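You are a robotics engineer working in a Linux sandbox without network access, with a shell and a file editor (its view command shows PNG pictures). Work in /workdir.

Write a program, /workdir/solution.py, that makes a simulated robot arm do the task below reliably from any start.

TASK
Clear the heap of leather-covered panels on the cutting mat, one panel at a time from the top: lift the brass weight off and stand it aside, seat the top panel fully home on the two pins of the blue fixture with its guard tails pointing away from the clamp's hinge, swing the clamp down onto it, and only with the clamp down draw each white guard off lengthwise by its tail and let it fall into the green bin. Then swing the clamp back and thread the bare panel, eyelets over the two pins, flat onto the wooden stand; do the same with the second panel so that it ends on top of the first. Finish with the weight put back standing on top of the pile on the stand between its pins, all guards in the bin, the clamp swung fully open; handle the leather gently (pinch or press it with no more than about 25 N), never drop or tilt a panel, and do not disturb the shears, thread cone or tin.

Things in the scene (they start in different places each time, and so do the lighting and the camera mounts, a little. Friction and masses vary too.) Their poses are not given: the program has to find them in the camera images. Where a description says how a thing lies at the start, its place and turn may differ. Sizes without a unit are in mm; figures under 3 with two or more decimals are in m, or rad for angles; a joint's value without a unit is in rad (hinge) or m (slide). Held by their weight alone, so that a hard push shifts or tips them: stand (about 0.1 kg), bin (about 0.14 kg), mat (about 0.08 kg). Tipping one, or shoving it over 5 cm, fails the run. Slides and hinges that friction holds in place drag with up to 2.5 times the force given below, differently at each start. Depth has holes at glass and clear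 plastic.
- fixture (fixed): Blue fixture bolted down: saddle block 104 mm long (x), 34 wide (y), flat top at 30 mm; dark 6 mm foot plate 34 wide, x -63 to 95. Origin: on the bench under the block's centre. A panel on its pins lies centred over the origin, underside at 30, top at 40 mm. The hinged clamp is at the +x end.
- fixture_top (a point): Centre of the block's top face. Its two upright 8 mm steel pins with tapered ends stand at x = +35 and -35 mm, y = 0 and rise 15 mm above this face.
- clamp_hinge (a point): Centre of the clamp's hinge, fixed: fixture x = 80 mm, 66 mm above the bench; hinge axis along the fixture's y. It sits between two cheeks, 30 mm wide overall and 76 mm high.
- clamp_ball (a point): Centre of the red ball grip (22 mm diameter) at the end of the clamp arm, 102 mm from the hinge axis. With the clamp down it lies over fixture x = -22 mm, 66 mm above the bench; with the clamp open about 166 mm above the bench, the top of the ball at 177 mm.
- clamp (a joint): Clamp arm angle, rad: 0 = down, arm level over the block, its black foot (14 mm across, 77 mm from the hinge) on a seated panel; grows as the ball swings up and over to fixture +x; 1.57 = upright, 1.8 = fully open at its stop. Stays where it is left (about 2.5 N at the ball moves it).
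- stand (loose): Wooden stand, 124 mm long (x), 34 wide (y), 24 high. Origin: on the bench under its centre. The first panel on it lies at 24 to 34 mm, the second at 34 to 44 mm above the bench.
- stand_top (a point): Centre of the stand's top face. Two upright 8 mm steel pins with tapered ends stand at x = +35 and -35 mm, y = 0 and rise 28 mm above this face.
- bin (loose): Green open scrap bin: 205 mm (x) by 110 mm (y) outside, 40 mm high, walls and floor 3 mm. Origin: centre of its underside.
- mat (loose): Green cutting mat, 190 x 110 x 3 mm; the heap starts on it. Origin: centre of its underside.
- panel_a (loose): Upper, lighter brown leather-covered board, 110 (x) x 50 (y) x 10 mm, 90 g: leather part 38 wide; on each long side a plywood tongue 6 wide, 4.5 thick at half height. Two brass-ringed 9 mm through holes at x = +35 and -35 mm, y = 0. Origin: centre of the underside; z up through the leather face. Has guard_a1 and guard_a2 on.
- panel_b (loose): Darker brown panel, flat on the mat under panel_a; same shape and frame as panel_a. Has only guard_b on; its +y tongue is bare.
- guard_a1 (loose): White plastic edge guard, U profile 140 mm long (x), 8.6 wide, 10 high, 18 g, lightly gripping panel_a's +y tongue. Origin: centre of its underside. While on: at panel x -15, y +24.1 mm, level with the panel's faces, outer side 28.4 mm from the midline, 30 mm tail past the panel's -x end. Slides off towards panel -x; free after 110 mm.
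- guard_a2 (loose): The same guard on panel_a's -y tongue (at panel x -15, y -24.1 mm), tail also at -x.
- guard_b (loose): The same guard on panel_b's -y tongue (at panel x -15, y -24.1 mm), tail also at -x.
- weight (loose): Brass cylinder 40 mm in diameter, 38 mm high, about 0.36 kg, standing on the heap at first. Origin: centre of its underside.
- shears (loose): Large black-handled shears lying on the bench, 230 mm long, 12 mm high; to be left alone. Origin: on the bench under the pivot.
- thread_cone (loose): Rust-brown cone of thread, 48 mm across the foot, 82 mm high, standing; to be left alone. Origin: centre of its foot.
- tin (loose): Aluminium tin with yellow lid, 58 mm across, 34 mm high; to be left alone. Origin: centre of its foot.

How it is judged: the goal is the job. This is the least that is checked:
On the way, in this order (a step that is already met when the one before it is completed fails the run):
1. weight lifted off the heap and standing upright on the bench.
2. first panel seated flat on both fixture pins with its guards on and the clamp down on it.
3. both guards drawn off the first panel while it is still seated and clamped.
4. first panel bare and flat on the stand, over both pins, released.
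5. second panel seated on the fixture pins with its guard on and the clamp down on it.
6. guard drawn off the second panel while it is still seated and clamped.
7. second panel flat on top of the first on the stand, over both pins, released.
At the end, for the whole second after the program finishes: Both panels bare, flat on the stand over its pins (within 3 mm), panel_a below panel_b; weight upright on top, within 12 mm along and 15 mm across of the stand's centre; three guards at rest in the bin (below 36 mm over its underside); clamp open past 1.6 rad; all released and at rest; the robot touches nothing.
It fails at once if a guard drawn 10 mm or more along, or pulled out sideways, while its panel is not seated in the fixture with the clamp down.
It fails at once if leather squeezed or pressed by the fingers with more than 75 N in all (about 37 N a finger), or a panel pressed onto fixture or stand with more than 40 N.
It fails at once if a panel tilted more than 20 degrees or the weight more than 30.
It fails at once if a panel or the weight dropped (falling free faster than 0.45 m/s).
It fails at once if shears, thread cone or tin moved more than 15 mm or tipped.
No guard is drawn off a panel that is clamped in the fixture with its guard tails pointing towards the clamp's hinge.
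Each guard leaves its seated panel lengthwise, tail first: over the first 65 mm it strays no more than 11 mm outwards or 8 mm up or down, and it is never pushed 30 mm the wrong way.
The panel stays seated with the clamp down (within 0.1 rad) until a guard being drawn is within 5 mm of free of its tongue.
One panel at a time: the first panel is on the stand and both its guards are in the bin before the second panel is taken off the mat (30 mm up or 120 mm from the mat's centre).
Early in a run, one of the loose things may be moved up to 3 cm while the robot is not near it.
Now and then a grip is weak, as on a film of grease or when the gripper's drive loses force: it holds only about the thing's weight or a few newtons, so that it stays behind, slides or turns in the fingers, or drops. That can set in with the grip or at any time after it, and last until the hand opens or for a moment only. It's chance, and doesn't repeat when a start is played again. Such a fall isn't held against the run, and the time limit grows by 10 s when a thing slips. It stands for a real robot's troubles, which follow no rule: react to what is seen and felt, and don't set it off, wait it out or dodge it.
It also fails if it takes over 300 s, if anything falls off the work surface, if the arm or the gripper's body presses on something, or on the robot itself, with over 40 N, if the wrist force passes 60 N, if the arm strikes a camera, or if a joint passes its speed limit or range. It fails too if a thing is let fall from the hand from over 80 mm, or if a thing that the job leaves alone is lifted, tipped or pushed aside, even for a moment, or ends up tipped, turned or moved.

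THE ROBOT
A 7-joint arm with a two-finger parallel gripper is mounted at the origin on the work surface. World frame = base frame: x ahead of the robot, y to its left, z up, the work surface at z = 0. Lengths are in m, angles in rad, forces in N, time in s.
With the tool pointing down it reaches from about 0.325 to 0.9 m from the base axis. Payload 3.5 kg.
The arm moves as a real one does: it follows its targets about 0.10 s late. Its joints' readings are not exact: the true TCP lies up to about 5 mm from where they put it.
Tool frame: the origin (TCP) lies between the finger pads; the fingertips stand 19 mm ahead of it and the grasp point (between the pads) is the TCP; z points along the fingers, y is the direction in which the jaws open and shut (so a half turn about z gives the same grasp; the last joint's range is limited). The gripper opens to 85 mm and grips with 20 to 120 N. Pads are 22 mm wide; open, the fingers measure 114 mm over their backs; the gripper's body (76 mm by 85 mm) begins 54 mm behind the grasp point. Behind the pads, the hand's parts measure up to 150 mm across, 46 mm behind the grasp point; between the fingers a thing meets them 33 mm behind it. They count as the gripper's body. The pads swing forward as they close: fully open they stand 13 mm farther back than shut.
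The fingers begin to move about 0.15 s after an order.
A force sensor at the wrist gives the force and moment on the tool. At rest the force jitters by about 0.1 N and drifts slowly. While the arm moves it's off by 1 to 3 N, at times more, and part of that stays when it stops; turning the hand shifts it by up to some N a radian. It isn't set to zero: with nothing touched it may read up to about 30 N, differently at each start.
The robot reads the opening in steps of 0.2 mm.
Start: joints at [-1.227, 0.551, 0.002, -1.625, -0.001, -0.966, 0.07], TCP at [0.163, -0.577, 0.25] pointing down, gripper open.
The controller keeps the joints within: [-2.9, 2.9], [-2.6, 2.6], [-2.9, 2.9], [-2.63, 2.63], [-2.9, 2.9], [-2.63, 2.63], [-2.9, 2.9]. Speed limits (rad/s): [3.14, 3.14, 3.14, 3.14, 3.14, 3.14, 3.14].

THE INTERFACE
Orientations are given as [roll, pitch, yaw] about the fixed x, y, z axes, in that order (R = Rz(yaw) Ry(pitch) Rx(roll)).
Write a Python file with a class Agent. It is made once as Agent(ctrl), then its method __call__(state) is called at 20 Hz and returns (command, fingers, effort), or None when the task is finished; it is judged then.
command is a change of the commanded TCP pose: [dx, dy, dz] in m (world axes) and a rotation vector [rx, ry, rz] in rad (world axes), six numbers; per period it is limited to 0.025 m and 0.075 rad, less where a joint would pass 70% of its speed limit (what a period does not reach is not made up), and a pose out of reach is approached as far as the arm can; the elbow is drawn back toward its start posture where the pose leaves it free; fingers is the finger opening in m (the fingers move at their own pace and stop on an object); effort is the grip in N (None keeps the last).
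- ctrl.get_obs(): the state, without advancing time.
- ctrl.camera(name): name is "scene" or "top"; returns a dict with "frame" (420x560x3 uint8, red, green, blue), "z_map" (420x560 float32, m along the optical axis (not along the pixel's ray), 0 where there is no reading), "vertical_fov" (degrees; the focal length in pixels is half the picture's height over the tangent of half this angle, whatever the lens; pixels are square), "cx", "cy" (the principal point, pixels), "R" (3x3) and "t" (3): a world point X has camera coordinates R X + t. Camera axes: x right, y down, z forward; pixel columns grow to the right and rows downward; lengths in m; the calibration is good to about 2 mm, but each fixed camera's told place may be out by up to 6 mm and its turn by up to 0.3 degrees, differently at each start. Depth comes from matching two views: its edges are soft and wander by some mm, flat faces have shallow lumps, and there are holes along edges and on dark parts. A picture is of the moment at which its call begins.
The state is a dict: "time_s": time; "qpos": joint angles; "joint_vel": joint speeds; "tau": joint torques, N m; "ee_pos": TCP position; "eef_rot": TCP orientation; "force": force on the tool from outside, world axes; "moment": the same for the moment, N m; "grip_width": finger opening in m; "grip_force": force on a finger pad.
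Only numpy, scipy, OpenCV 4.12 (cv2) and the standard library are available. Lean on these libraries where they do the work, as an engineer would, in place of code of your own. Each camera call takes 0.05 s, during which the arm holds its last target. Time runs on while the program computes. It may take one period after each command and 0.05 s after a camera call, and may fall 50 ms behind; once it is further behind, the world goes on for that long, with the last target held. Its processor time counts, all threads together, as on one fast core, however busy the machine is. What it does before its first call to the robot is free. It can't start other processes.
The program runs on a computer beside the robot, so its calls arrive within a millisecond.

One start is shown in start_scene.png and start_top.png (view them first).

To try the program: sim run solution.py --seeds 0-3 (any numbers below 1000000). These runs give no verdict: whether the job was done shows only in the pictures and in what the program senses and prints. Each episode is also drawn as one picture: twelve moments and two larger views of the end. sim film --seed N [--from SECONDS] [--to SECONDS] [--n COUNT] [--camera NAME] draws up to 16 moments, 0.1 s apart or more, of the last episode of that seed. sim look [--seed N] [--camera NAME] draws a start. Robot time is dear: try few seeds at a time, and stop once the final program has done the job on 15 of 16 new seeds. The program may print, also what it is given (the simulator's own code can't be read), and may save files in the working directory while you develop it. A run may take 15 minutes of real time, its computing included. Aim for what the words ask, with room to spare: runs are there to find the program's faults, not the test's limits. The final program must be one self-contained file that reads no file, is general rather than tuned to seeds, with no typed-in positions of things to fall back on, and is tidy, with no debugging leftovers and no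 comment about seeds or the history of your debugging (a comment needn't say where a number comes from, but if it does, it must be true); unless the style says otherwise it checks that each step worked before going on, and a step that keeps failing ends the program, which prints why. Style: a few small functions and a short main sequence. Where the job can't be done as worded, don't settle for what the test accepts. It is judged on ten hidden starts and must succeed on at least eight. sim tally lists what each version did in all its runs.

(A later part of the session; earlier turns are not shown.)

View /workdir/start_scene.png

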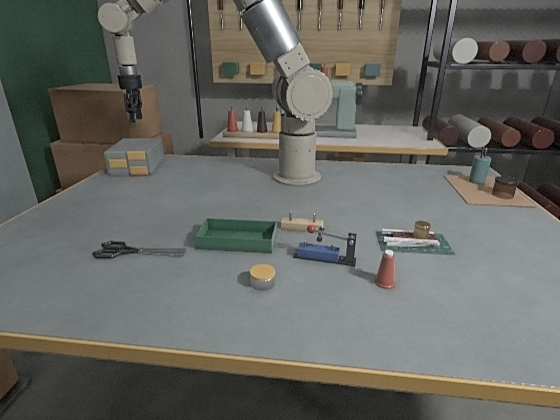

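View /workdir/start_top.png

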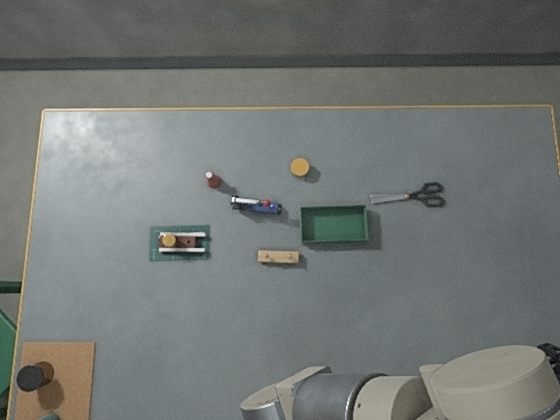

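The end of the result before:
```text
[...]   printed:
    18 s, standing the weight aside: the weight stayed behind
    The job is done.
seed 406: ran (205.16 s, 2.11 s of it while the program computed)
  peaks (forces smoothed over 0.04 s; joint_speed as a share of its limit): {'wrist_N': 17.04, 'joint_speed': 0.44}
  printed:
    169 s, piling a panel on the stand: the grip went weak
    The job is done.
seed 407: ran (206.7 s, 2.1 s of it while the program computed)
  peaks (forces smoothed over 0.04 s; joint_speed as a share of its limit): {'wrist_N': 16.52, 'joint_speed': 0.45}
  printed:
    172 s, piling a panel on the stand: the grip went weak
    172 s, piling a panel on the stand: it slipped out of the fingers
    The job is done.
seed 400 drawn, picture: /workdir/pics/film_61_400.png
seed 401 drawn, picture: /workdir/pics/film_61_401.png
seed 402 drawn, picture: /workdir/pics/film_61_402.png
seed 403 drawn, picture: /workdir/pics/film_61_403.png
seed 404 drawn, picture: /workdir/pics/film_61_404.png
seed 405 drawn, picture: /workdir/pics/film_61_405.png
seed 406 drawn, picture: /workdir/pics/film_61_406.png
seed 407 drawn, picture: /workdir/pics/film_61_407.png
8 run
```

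```bash
cd /workdir && cat > ends.py <<'E'
import cv2,numpy as np,sys,glob
r=[]
for s in sys.argv[1:]:
    f=sorted(glob.glob(f'pics/film_*_{s}.png'))[-1]; im=cv2.imread(f)
    a=cv2.resize(im[780:1000,130:490],None,fx=2,fy=2,interpolation=cv2.INTER_CUBIC); b=cv2.resize(im[860:1036,700:1080],None,fx=2.5,fy=2.5,interpolation=cv2.INTER_CUBIC)
    x=np.hstack([a,b]); cv2.putText(x,s,(5,25),0,.8,(0,255,255),2); r.append(x)
for k in range(0,len(r),4): cv2.imwrite(f'end{k//4}.png',np.vstack(r[k:k+4]))
E
python3 ends.py 400 401 402 403 404 405 406 407; sim film --seed 407 --from 169 --to 192 --n 16 --camera scene
```

View /workdir/end0.png

View /workdir/end1.png

```text
picture: /workdir/pics/part_2_407.png
```

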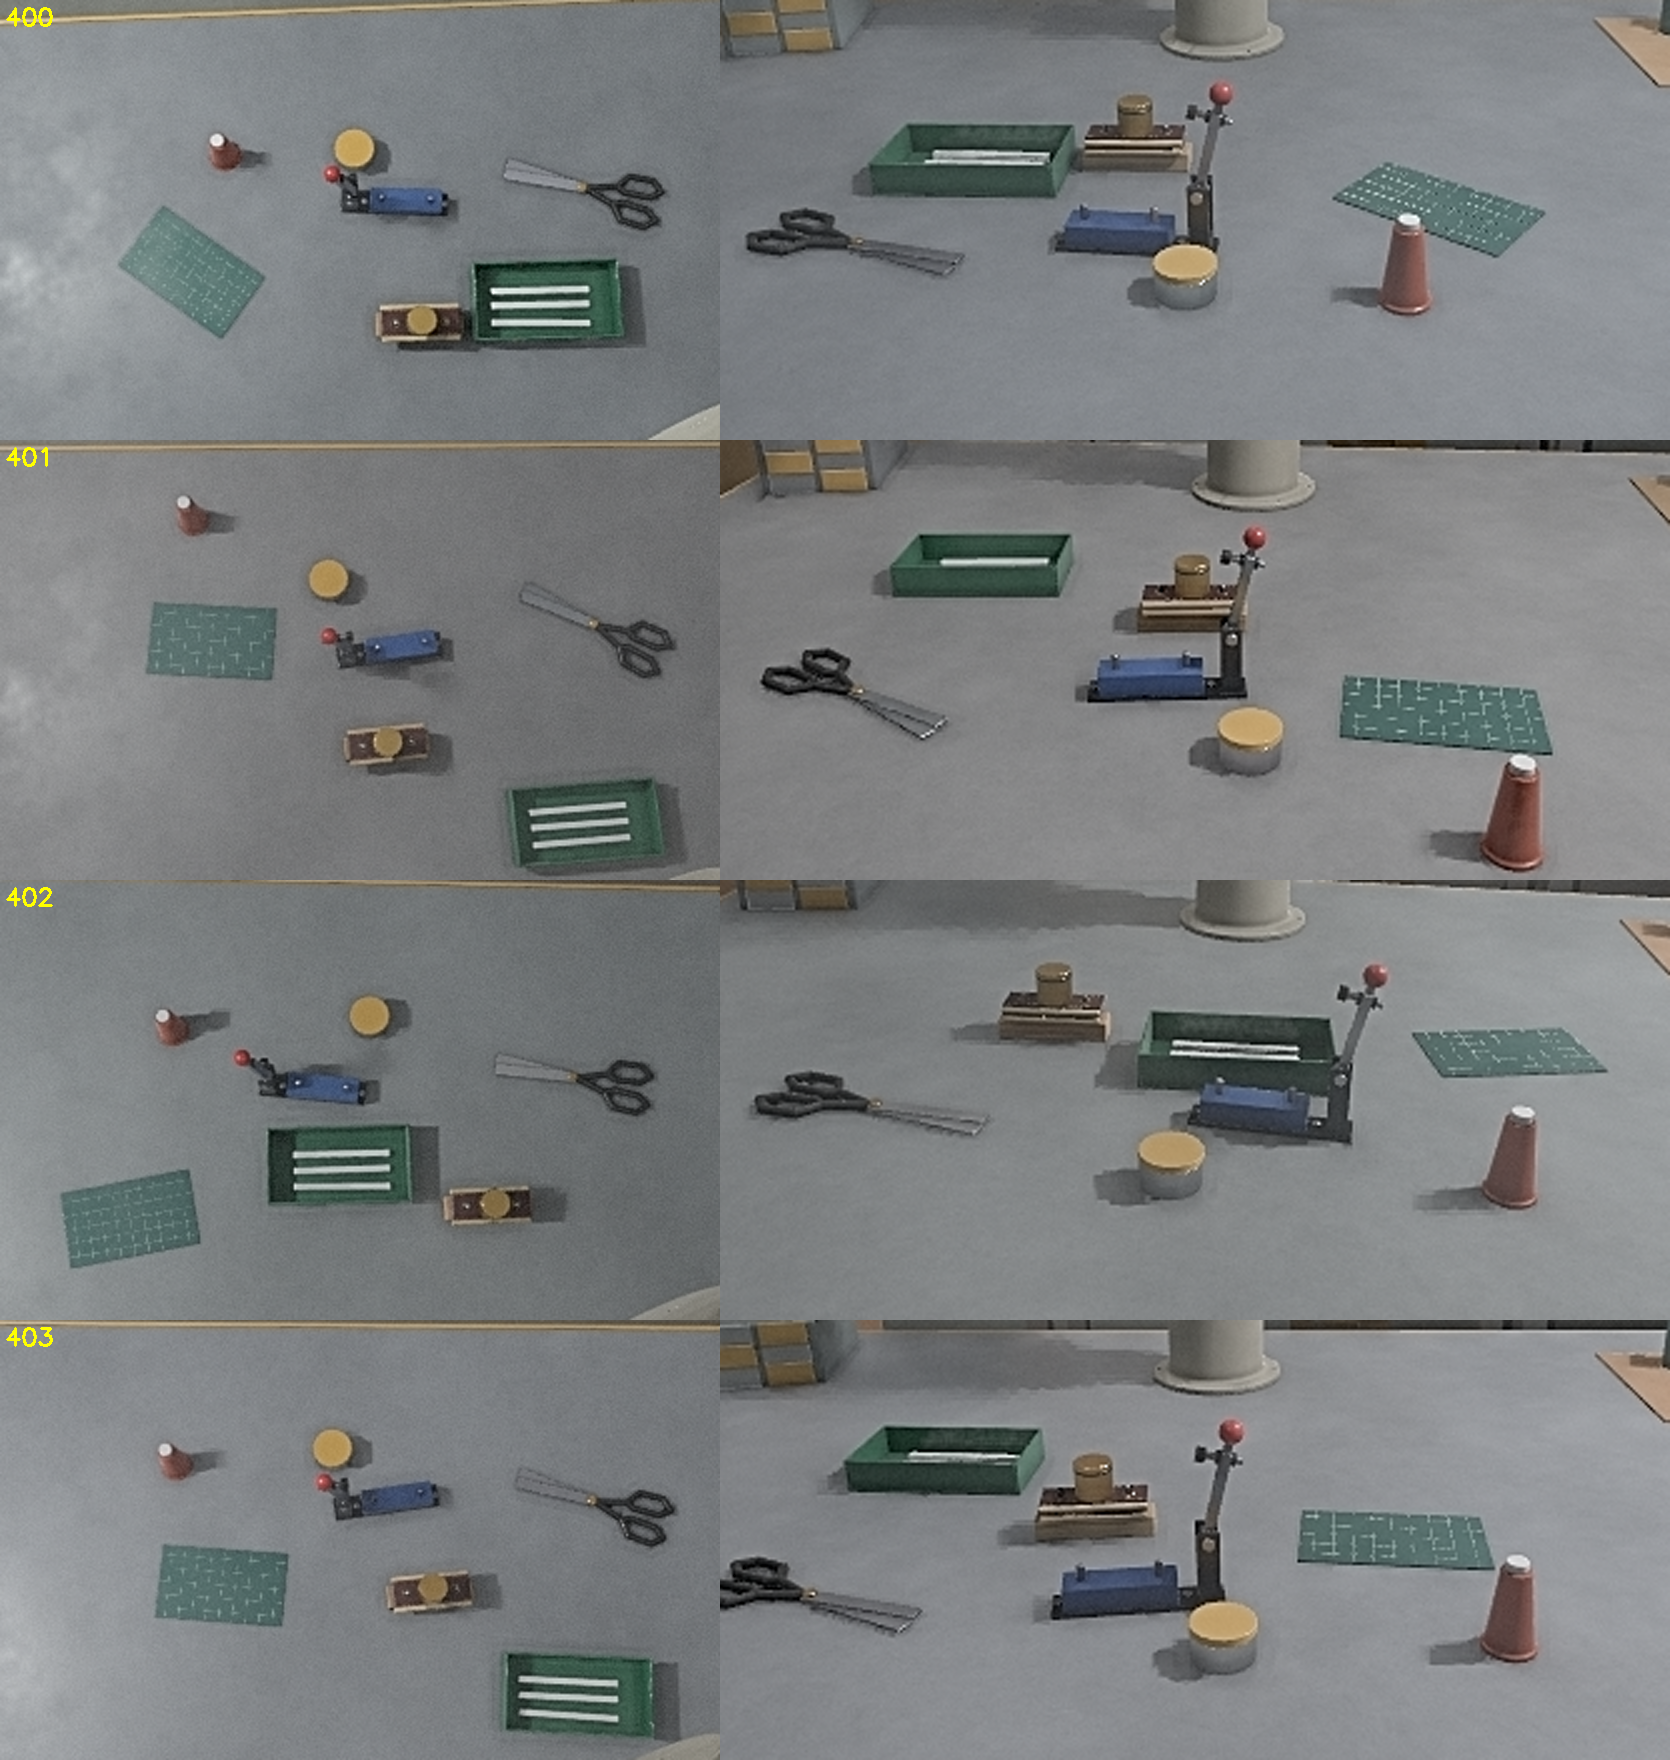

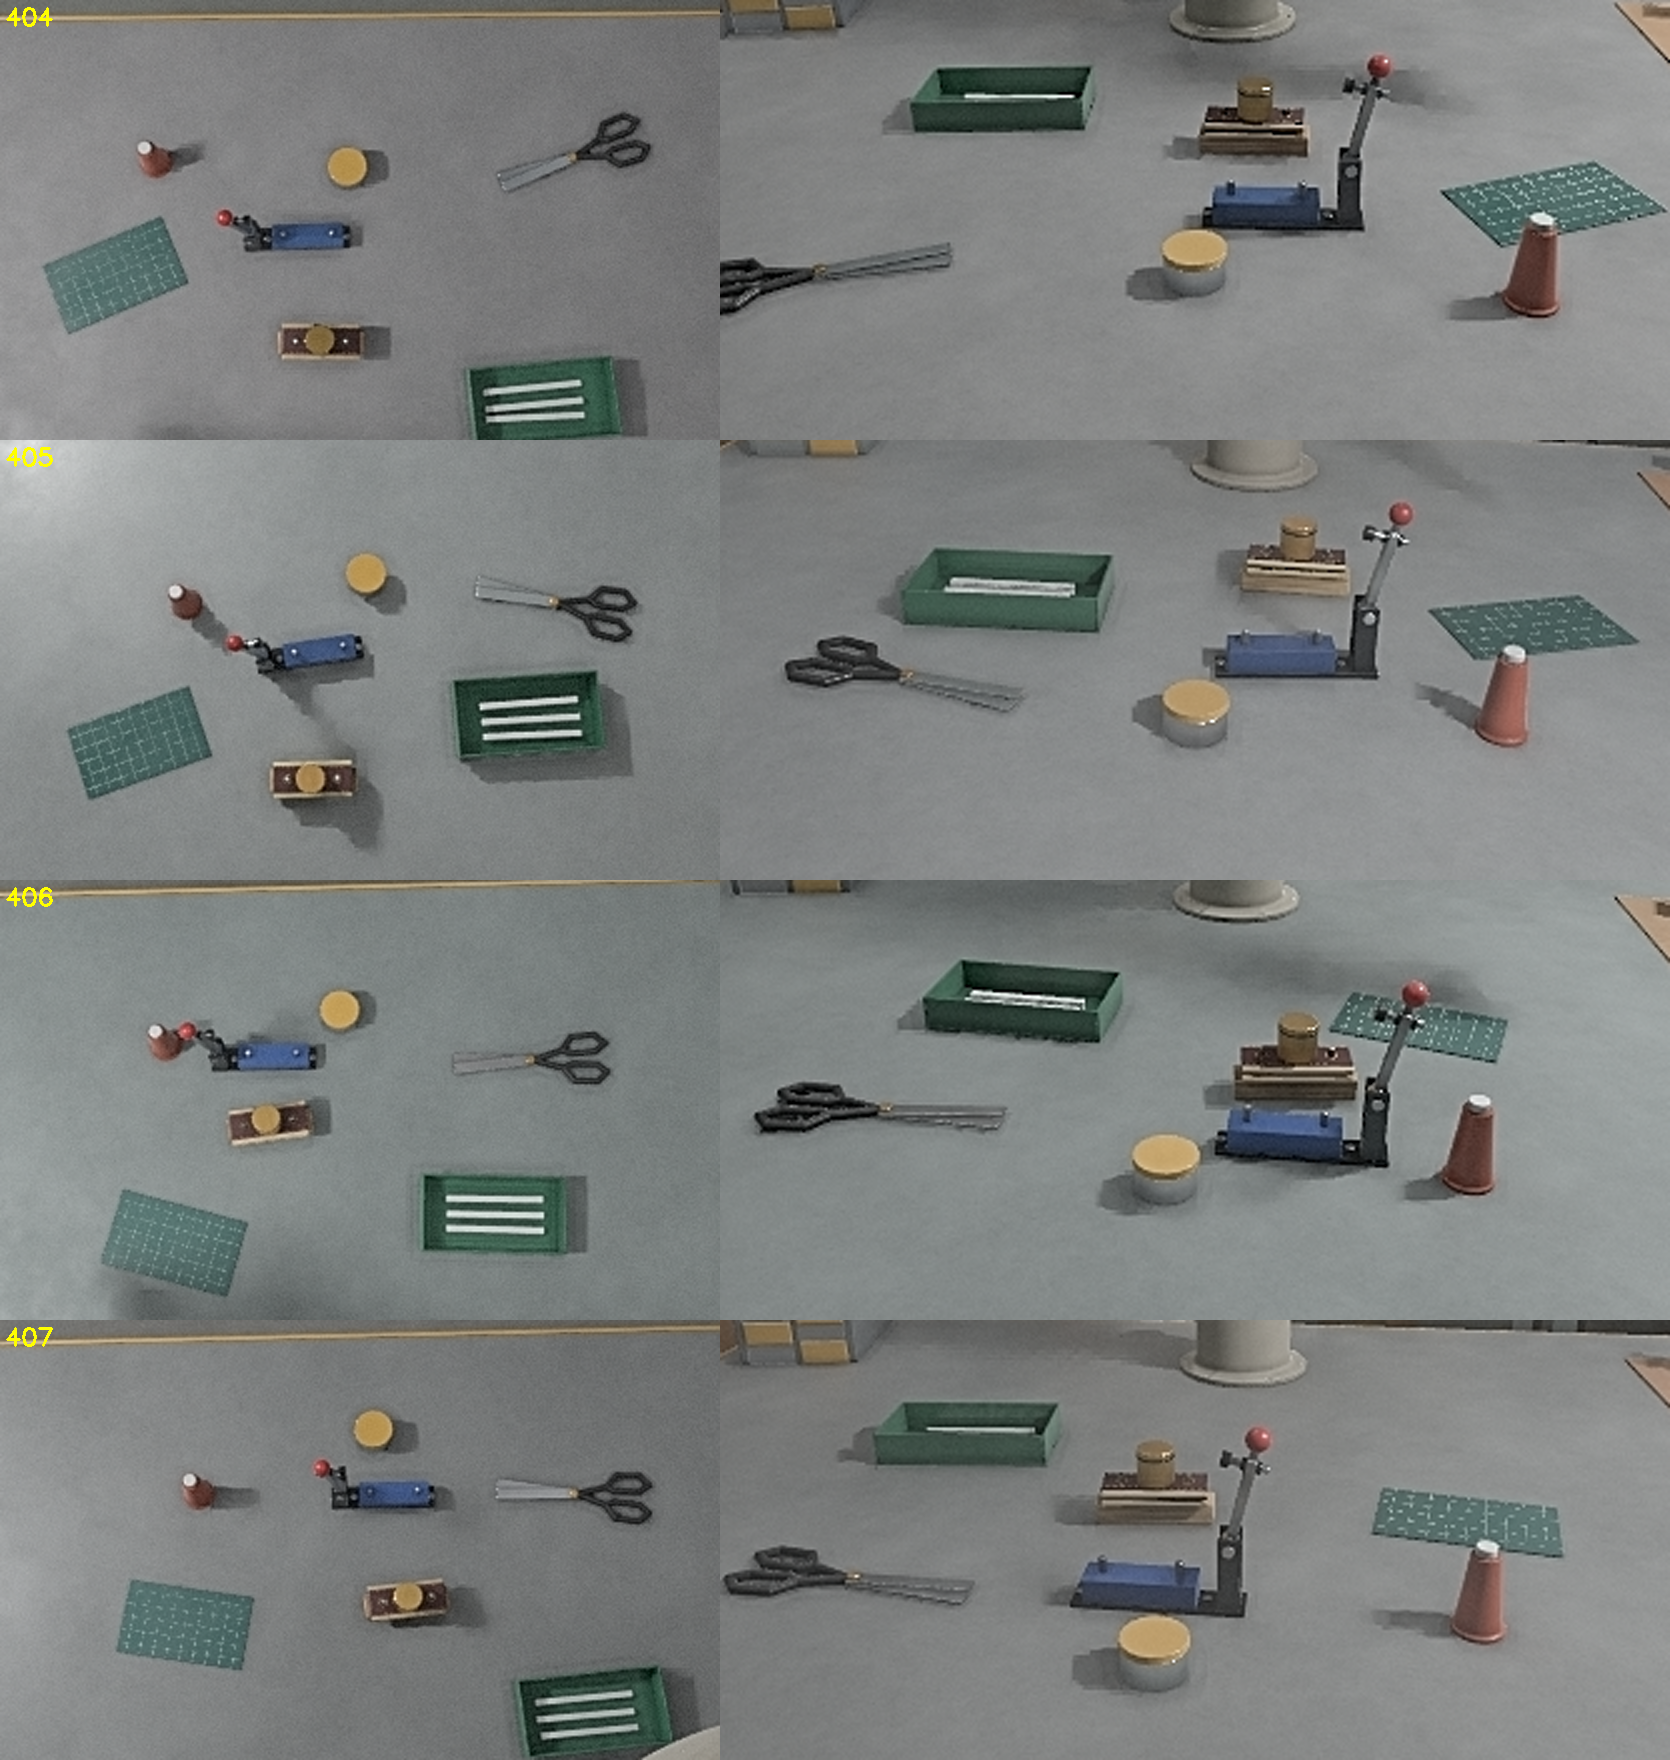

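View /workdir/pics/part_2_407.png

```bash
cd /workdir && sim run solution.py --seeds 408-415 2>&1 | tee final2.txt; python3 ends.py 408 409 410 411 412 413 414 415
```

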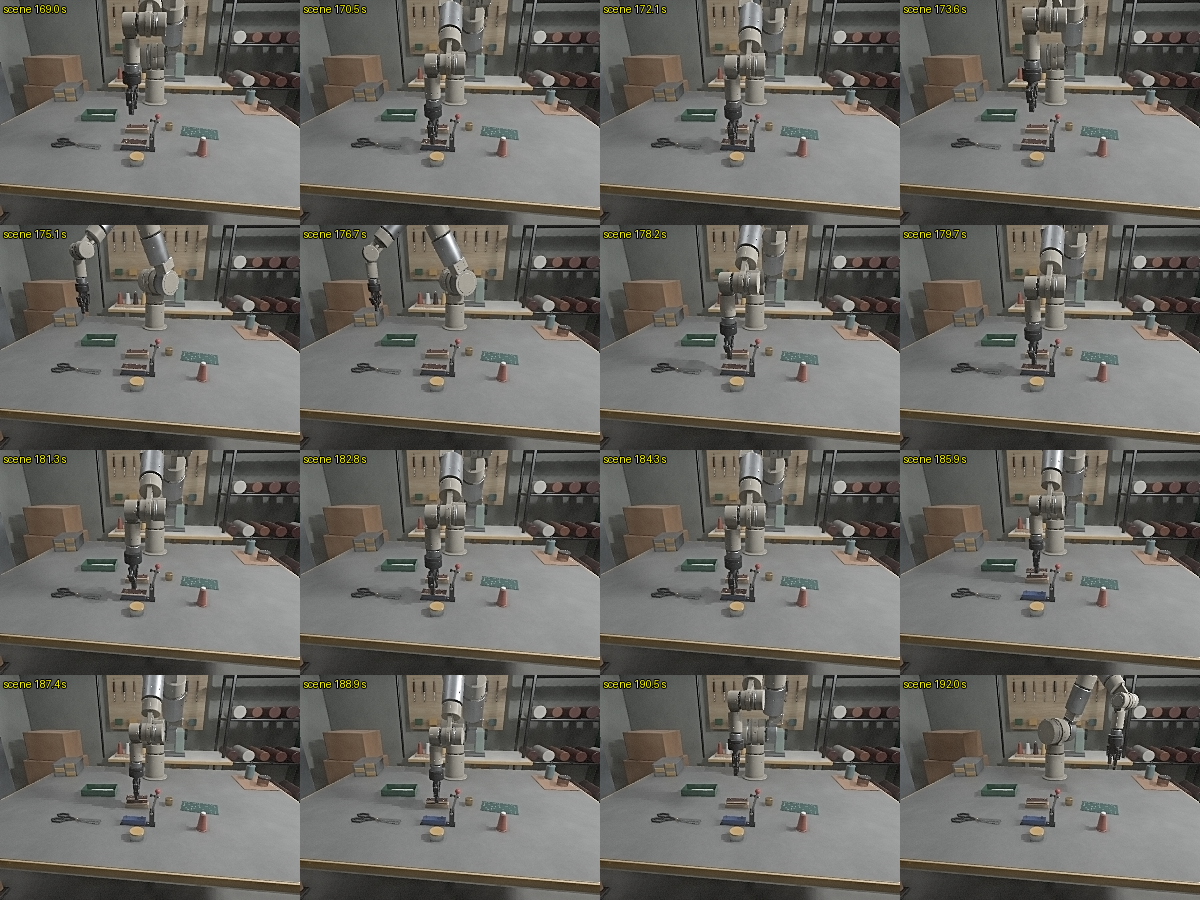

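```text
seed 408: ran (195.51 s, 1.51 s of it while the program computed)
  peaks (forces smoothed over 0.04 s; joint_speed as a share of its limit): {'wrist_N': 14.98, 'joint_speed': 0.43}
  printed:
    The job is done.
seed 409: ran (206.95 s, 1.8 s of it while the program computed)
  peaks (forces smoothed over 0.04 s; joint_speed as a share of its limit): {'wrist_N': 14.91, 'joint_speed': 0.46}
  printed:
    151 s, binning a guard: the grip went weak
    The job is done.
seed 410: ran (228.77 s, 2.62 s of it while the program computed)
  peaks (forces smoothed over 0.04 s; joint_speed as a share of its limit): {'wrist_N': 18.41, 'joint_speed': 0.45}
  printed:
    70 s, binning a guard: the grip went weak
    180 s, piling a panel on the stand: the grip went weak
    195 s, piling a panel on the stand: it slipped out of the fingers
    The job is done.
seed 411: ran (196.18 s, 1.58 s of it while the program computed)
  peaks (forces smoothed over 0.04 s; joint_speed as a share of its limit): {'wrist_N': 16.67, 'joint_speed': 0.48}
  printed:
    The job is done.
seed 412: ran (200.87 s, 1.57 s of it while the program computed)
  peaks (forces smoothed over 0.04 s; joint_speed as a share of its limit): {'wrist_N': 17.4, 'joint_speed': 0.47}
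  printed:
    The job is done.
seed 413: ran (198.25 s, 1.55 s of it while the program computed)
  peaks (forces smoothed over 0.04 s; joint_speed as a share of its limit): {'wrist_N': 15.59, 'joint_speed': 0.46}
  printed:
    The job is done.
seed 414: ran (202.63 s, 1.58 s of it while the program computed)
  peaks (forces smoothed over 0.04 s; joint_speed as a share of its limit): {'wrist_N': 16.0, 'joint_speed': 0.47}
  printed:
    83 s, binning a guard: the grip went weak
    The job is done.
seed 415: ran (225.98 s, 2.43 s of it while the program computed)
  peaks (forces smoothed over 0.04 s; joint_speed as a share of its limit): {'wrist_N': 17.91, 'joint_speed': 0.41}
  printed:
    117 s, piling a panel on the stand: the grip went weak
    117 s, piling a panel on the stand: it slipped out of the fingers
    188 s, piling a panel on the stand: the grip went weak
    The job is done.
seed 408 drawn, picture: /workdir/pics/film_69_408.png
seed 409 drawn, picture: /workdir/pics/film_69_409.png
seed 410 drawn, picture: /workdir/pics/film_69_410.png
seed 411 drawn, picture: /workdir/pics/film_69_411.png
seed 412 drawn, picture: /workdir/pics/film_69_412.png
seed 413 drawn, picture: /workdir/pics/film_69_413.png
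seed 414 drawn, picture: /workdir/pics/film_69_414.png
seed 415 drawn, picture: /workdir/pics/film_69_415.png
8 run
```

```bash
cd /workdir && sim film --seed 410 --from 192 --to 216 --n 16 --camera scene; sim film --seed 400 --from 0 --to 190 --n 2 --camera top; python3 -c "
import cv2,glob,os
for f in sorted(glob.glob('pics/part_*'),key=os.path.getmtime)[-2:]: print(f,cv2.imread(f).shape)"; sim tally | tail -15
```

View /workdir/end0.png

View /workdir/end1.png

```text
picture: /workdir/pics/part_3_410.png
picture: /workdir/pics/part_4_400.png
pics/part_3_410.png (900, 1200, 3)
pics/part_4_400.png (450, 1200, 3)
versions 1-9: 36 runs
version 10, dev.py: 1 runs, on seeds 181; peak wrist force 60 N, highest fall 14 mm, largest shift of a thing to be left alone 0 mm
version 11, dev.py: 1 runs, on seeds 118; peak wrist force 16 N, highest fall 0 mm, largest shift of a thing to be left alone 0 mm
version 12, dev.py: 1 runs, on seeds 124; peak wrist force 5 N, highest fall 7 mm, largest shift of a thing to be left alone 0 mm
version 13, dev.py: 1 runs, on seeds 41; peak wrist force 17 N, highest fall 6 mm, largest shift of a thing to be left alone 0 mm
version 14, dev.py: 1 runs, on seeds 181; peak wrist force 17 N, highest fall 6 mm, largest shift of a thing to be left alone 0 mm
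version 15, dev.py: 1 runs, on seeds 118; peak wrist force 25 N, highest fall 0 mm, largest shift of a thing to be left alone 0 mm
version 16, dev.py: 1 runs, on seeds 124; peak wrist force 15 N, highest fall 38 mm, largest shift of a thing to be left alone 0 mm
version 17, dev.py: 2 runs, on seeds 70,110; peak wrist force 19 N, highest fall 6 mm, largest shift of a thing to be left alone 0 mm
version 18, dev.py: 1 runs, on seeds 6; peak wrist force 15 N, highest fall 24 mm, largest shift of a thing to be left alone 0 mm
version 19, dev.py: 6 runs, on seeds 300-305; peak wrist force 18 N, highest fall 2 mm, largest shift of a thing to be left alone 0 mm
version 20, dev.py: 1 runs, on seeds 305; peak wrist force 16 N, highest fall 23 mm, largest shift of a thing to be left alone 0 mm
version 21, solution.py as it stands: 16 runs, on seeds 400-415; peak wrist force 18 N, highest fall 2 mm, largest shift of a thing to be left alone 0 mm
```

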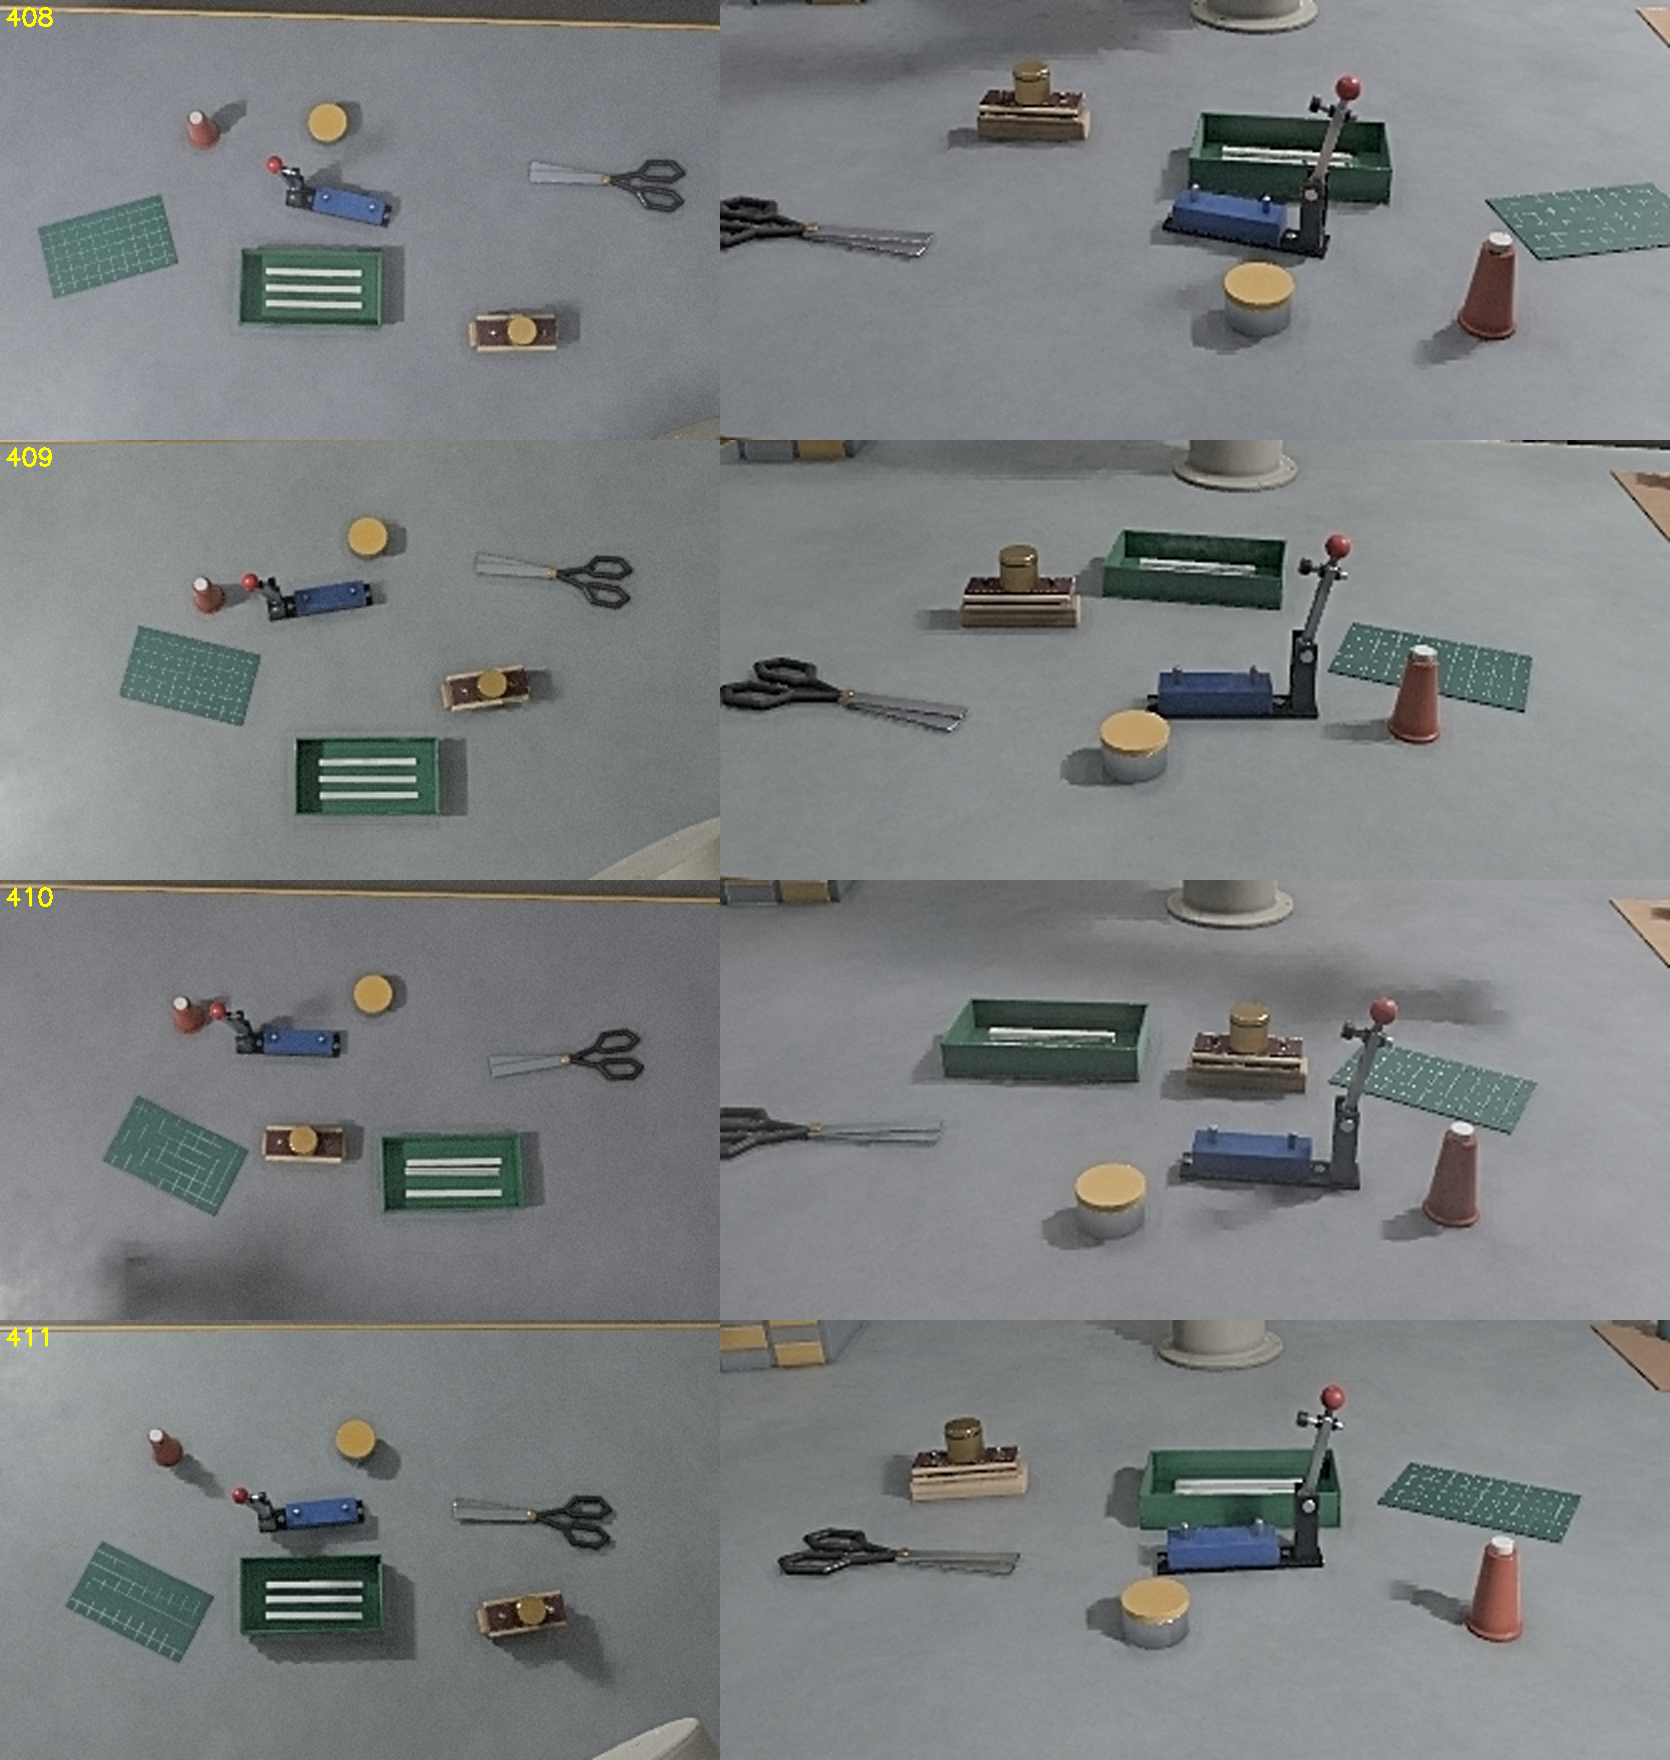

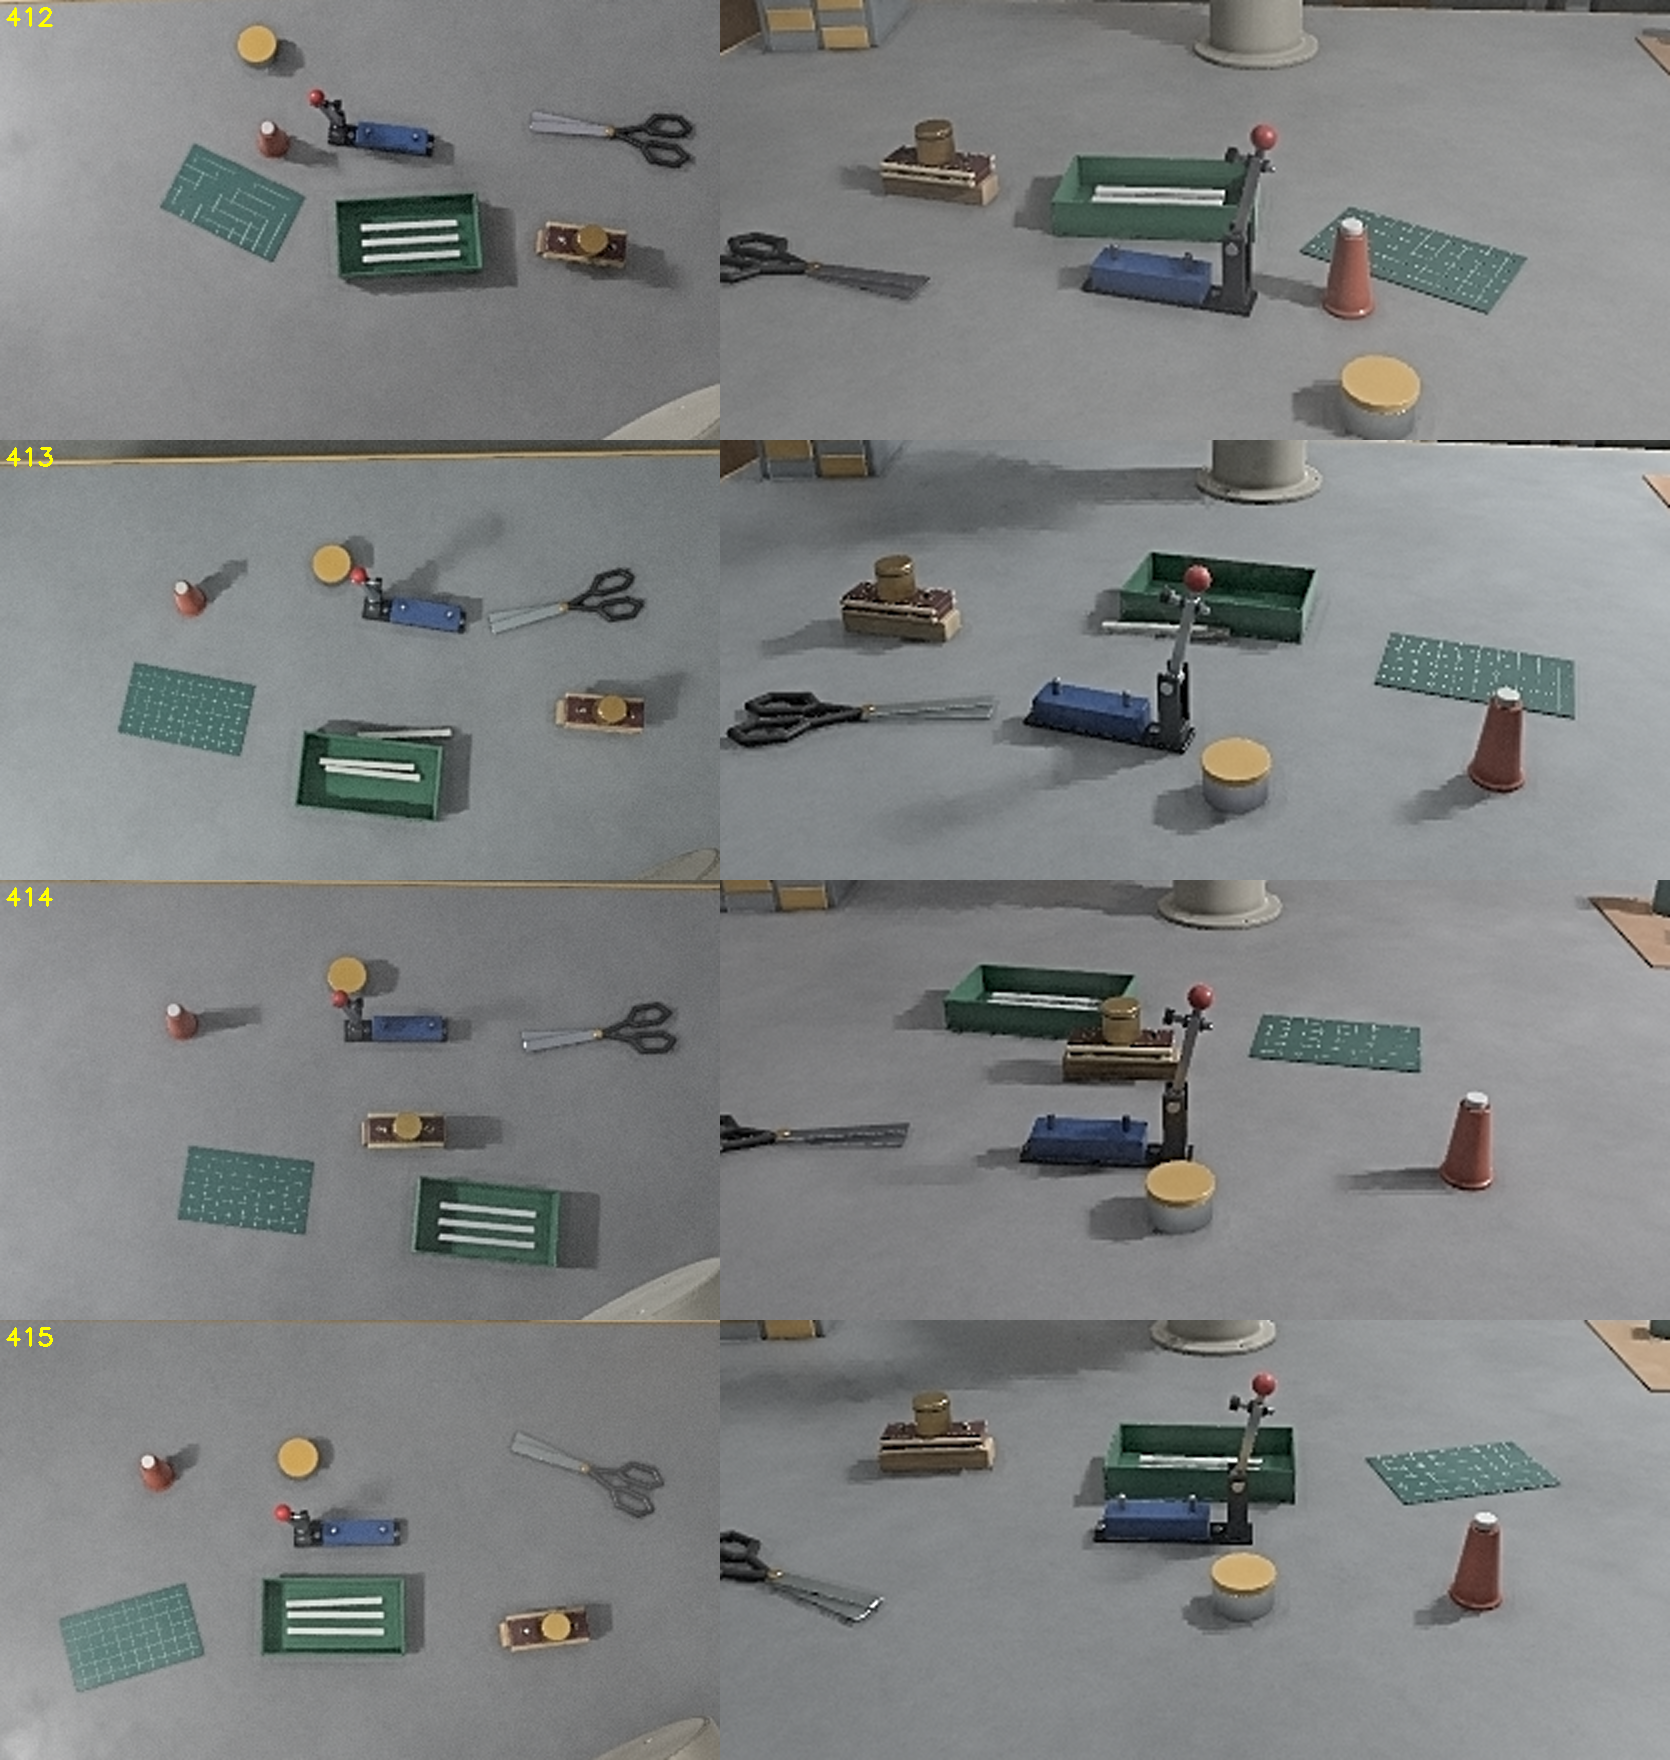

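```bash
cd /workdir && sim film --seed 413 --from 66 --to 166 --n 16 --camera top; cp $(ls -t pics/part_* | head -1) b.png; sim film --seed 413 --from 71 --to 79 --n 16 --camera scene; cp $(ls -t pics/part_* | head -1) c.png
```

View /workdir/b.png

View /workdir/pics/part_3_410.png

```text
picture: /workdir/pics/part_5_413.png
picture: /workdir/pics/part_6_413.png
```

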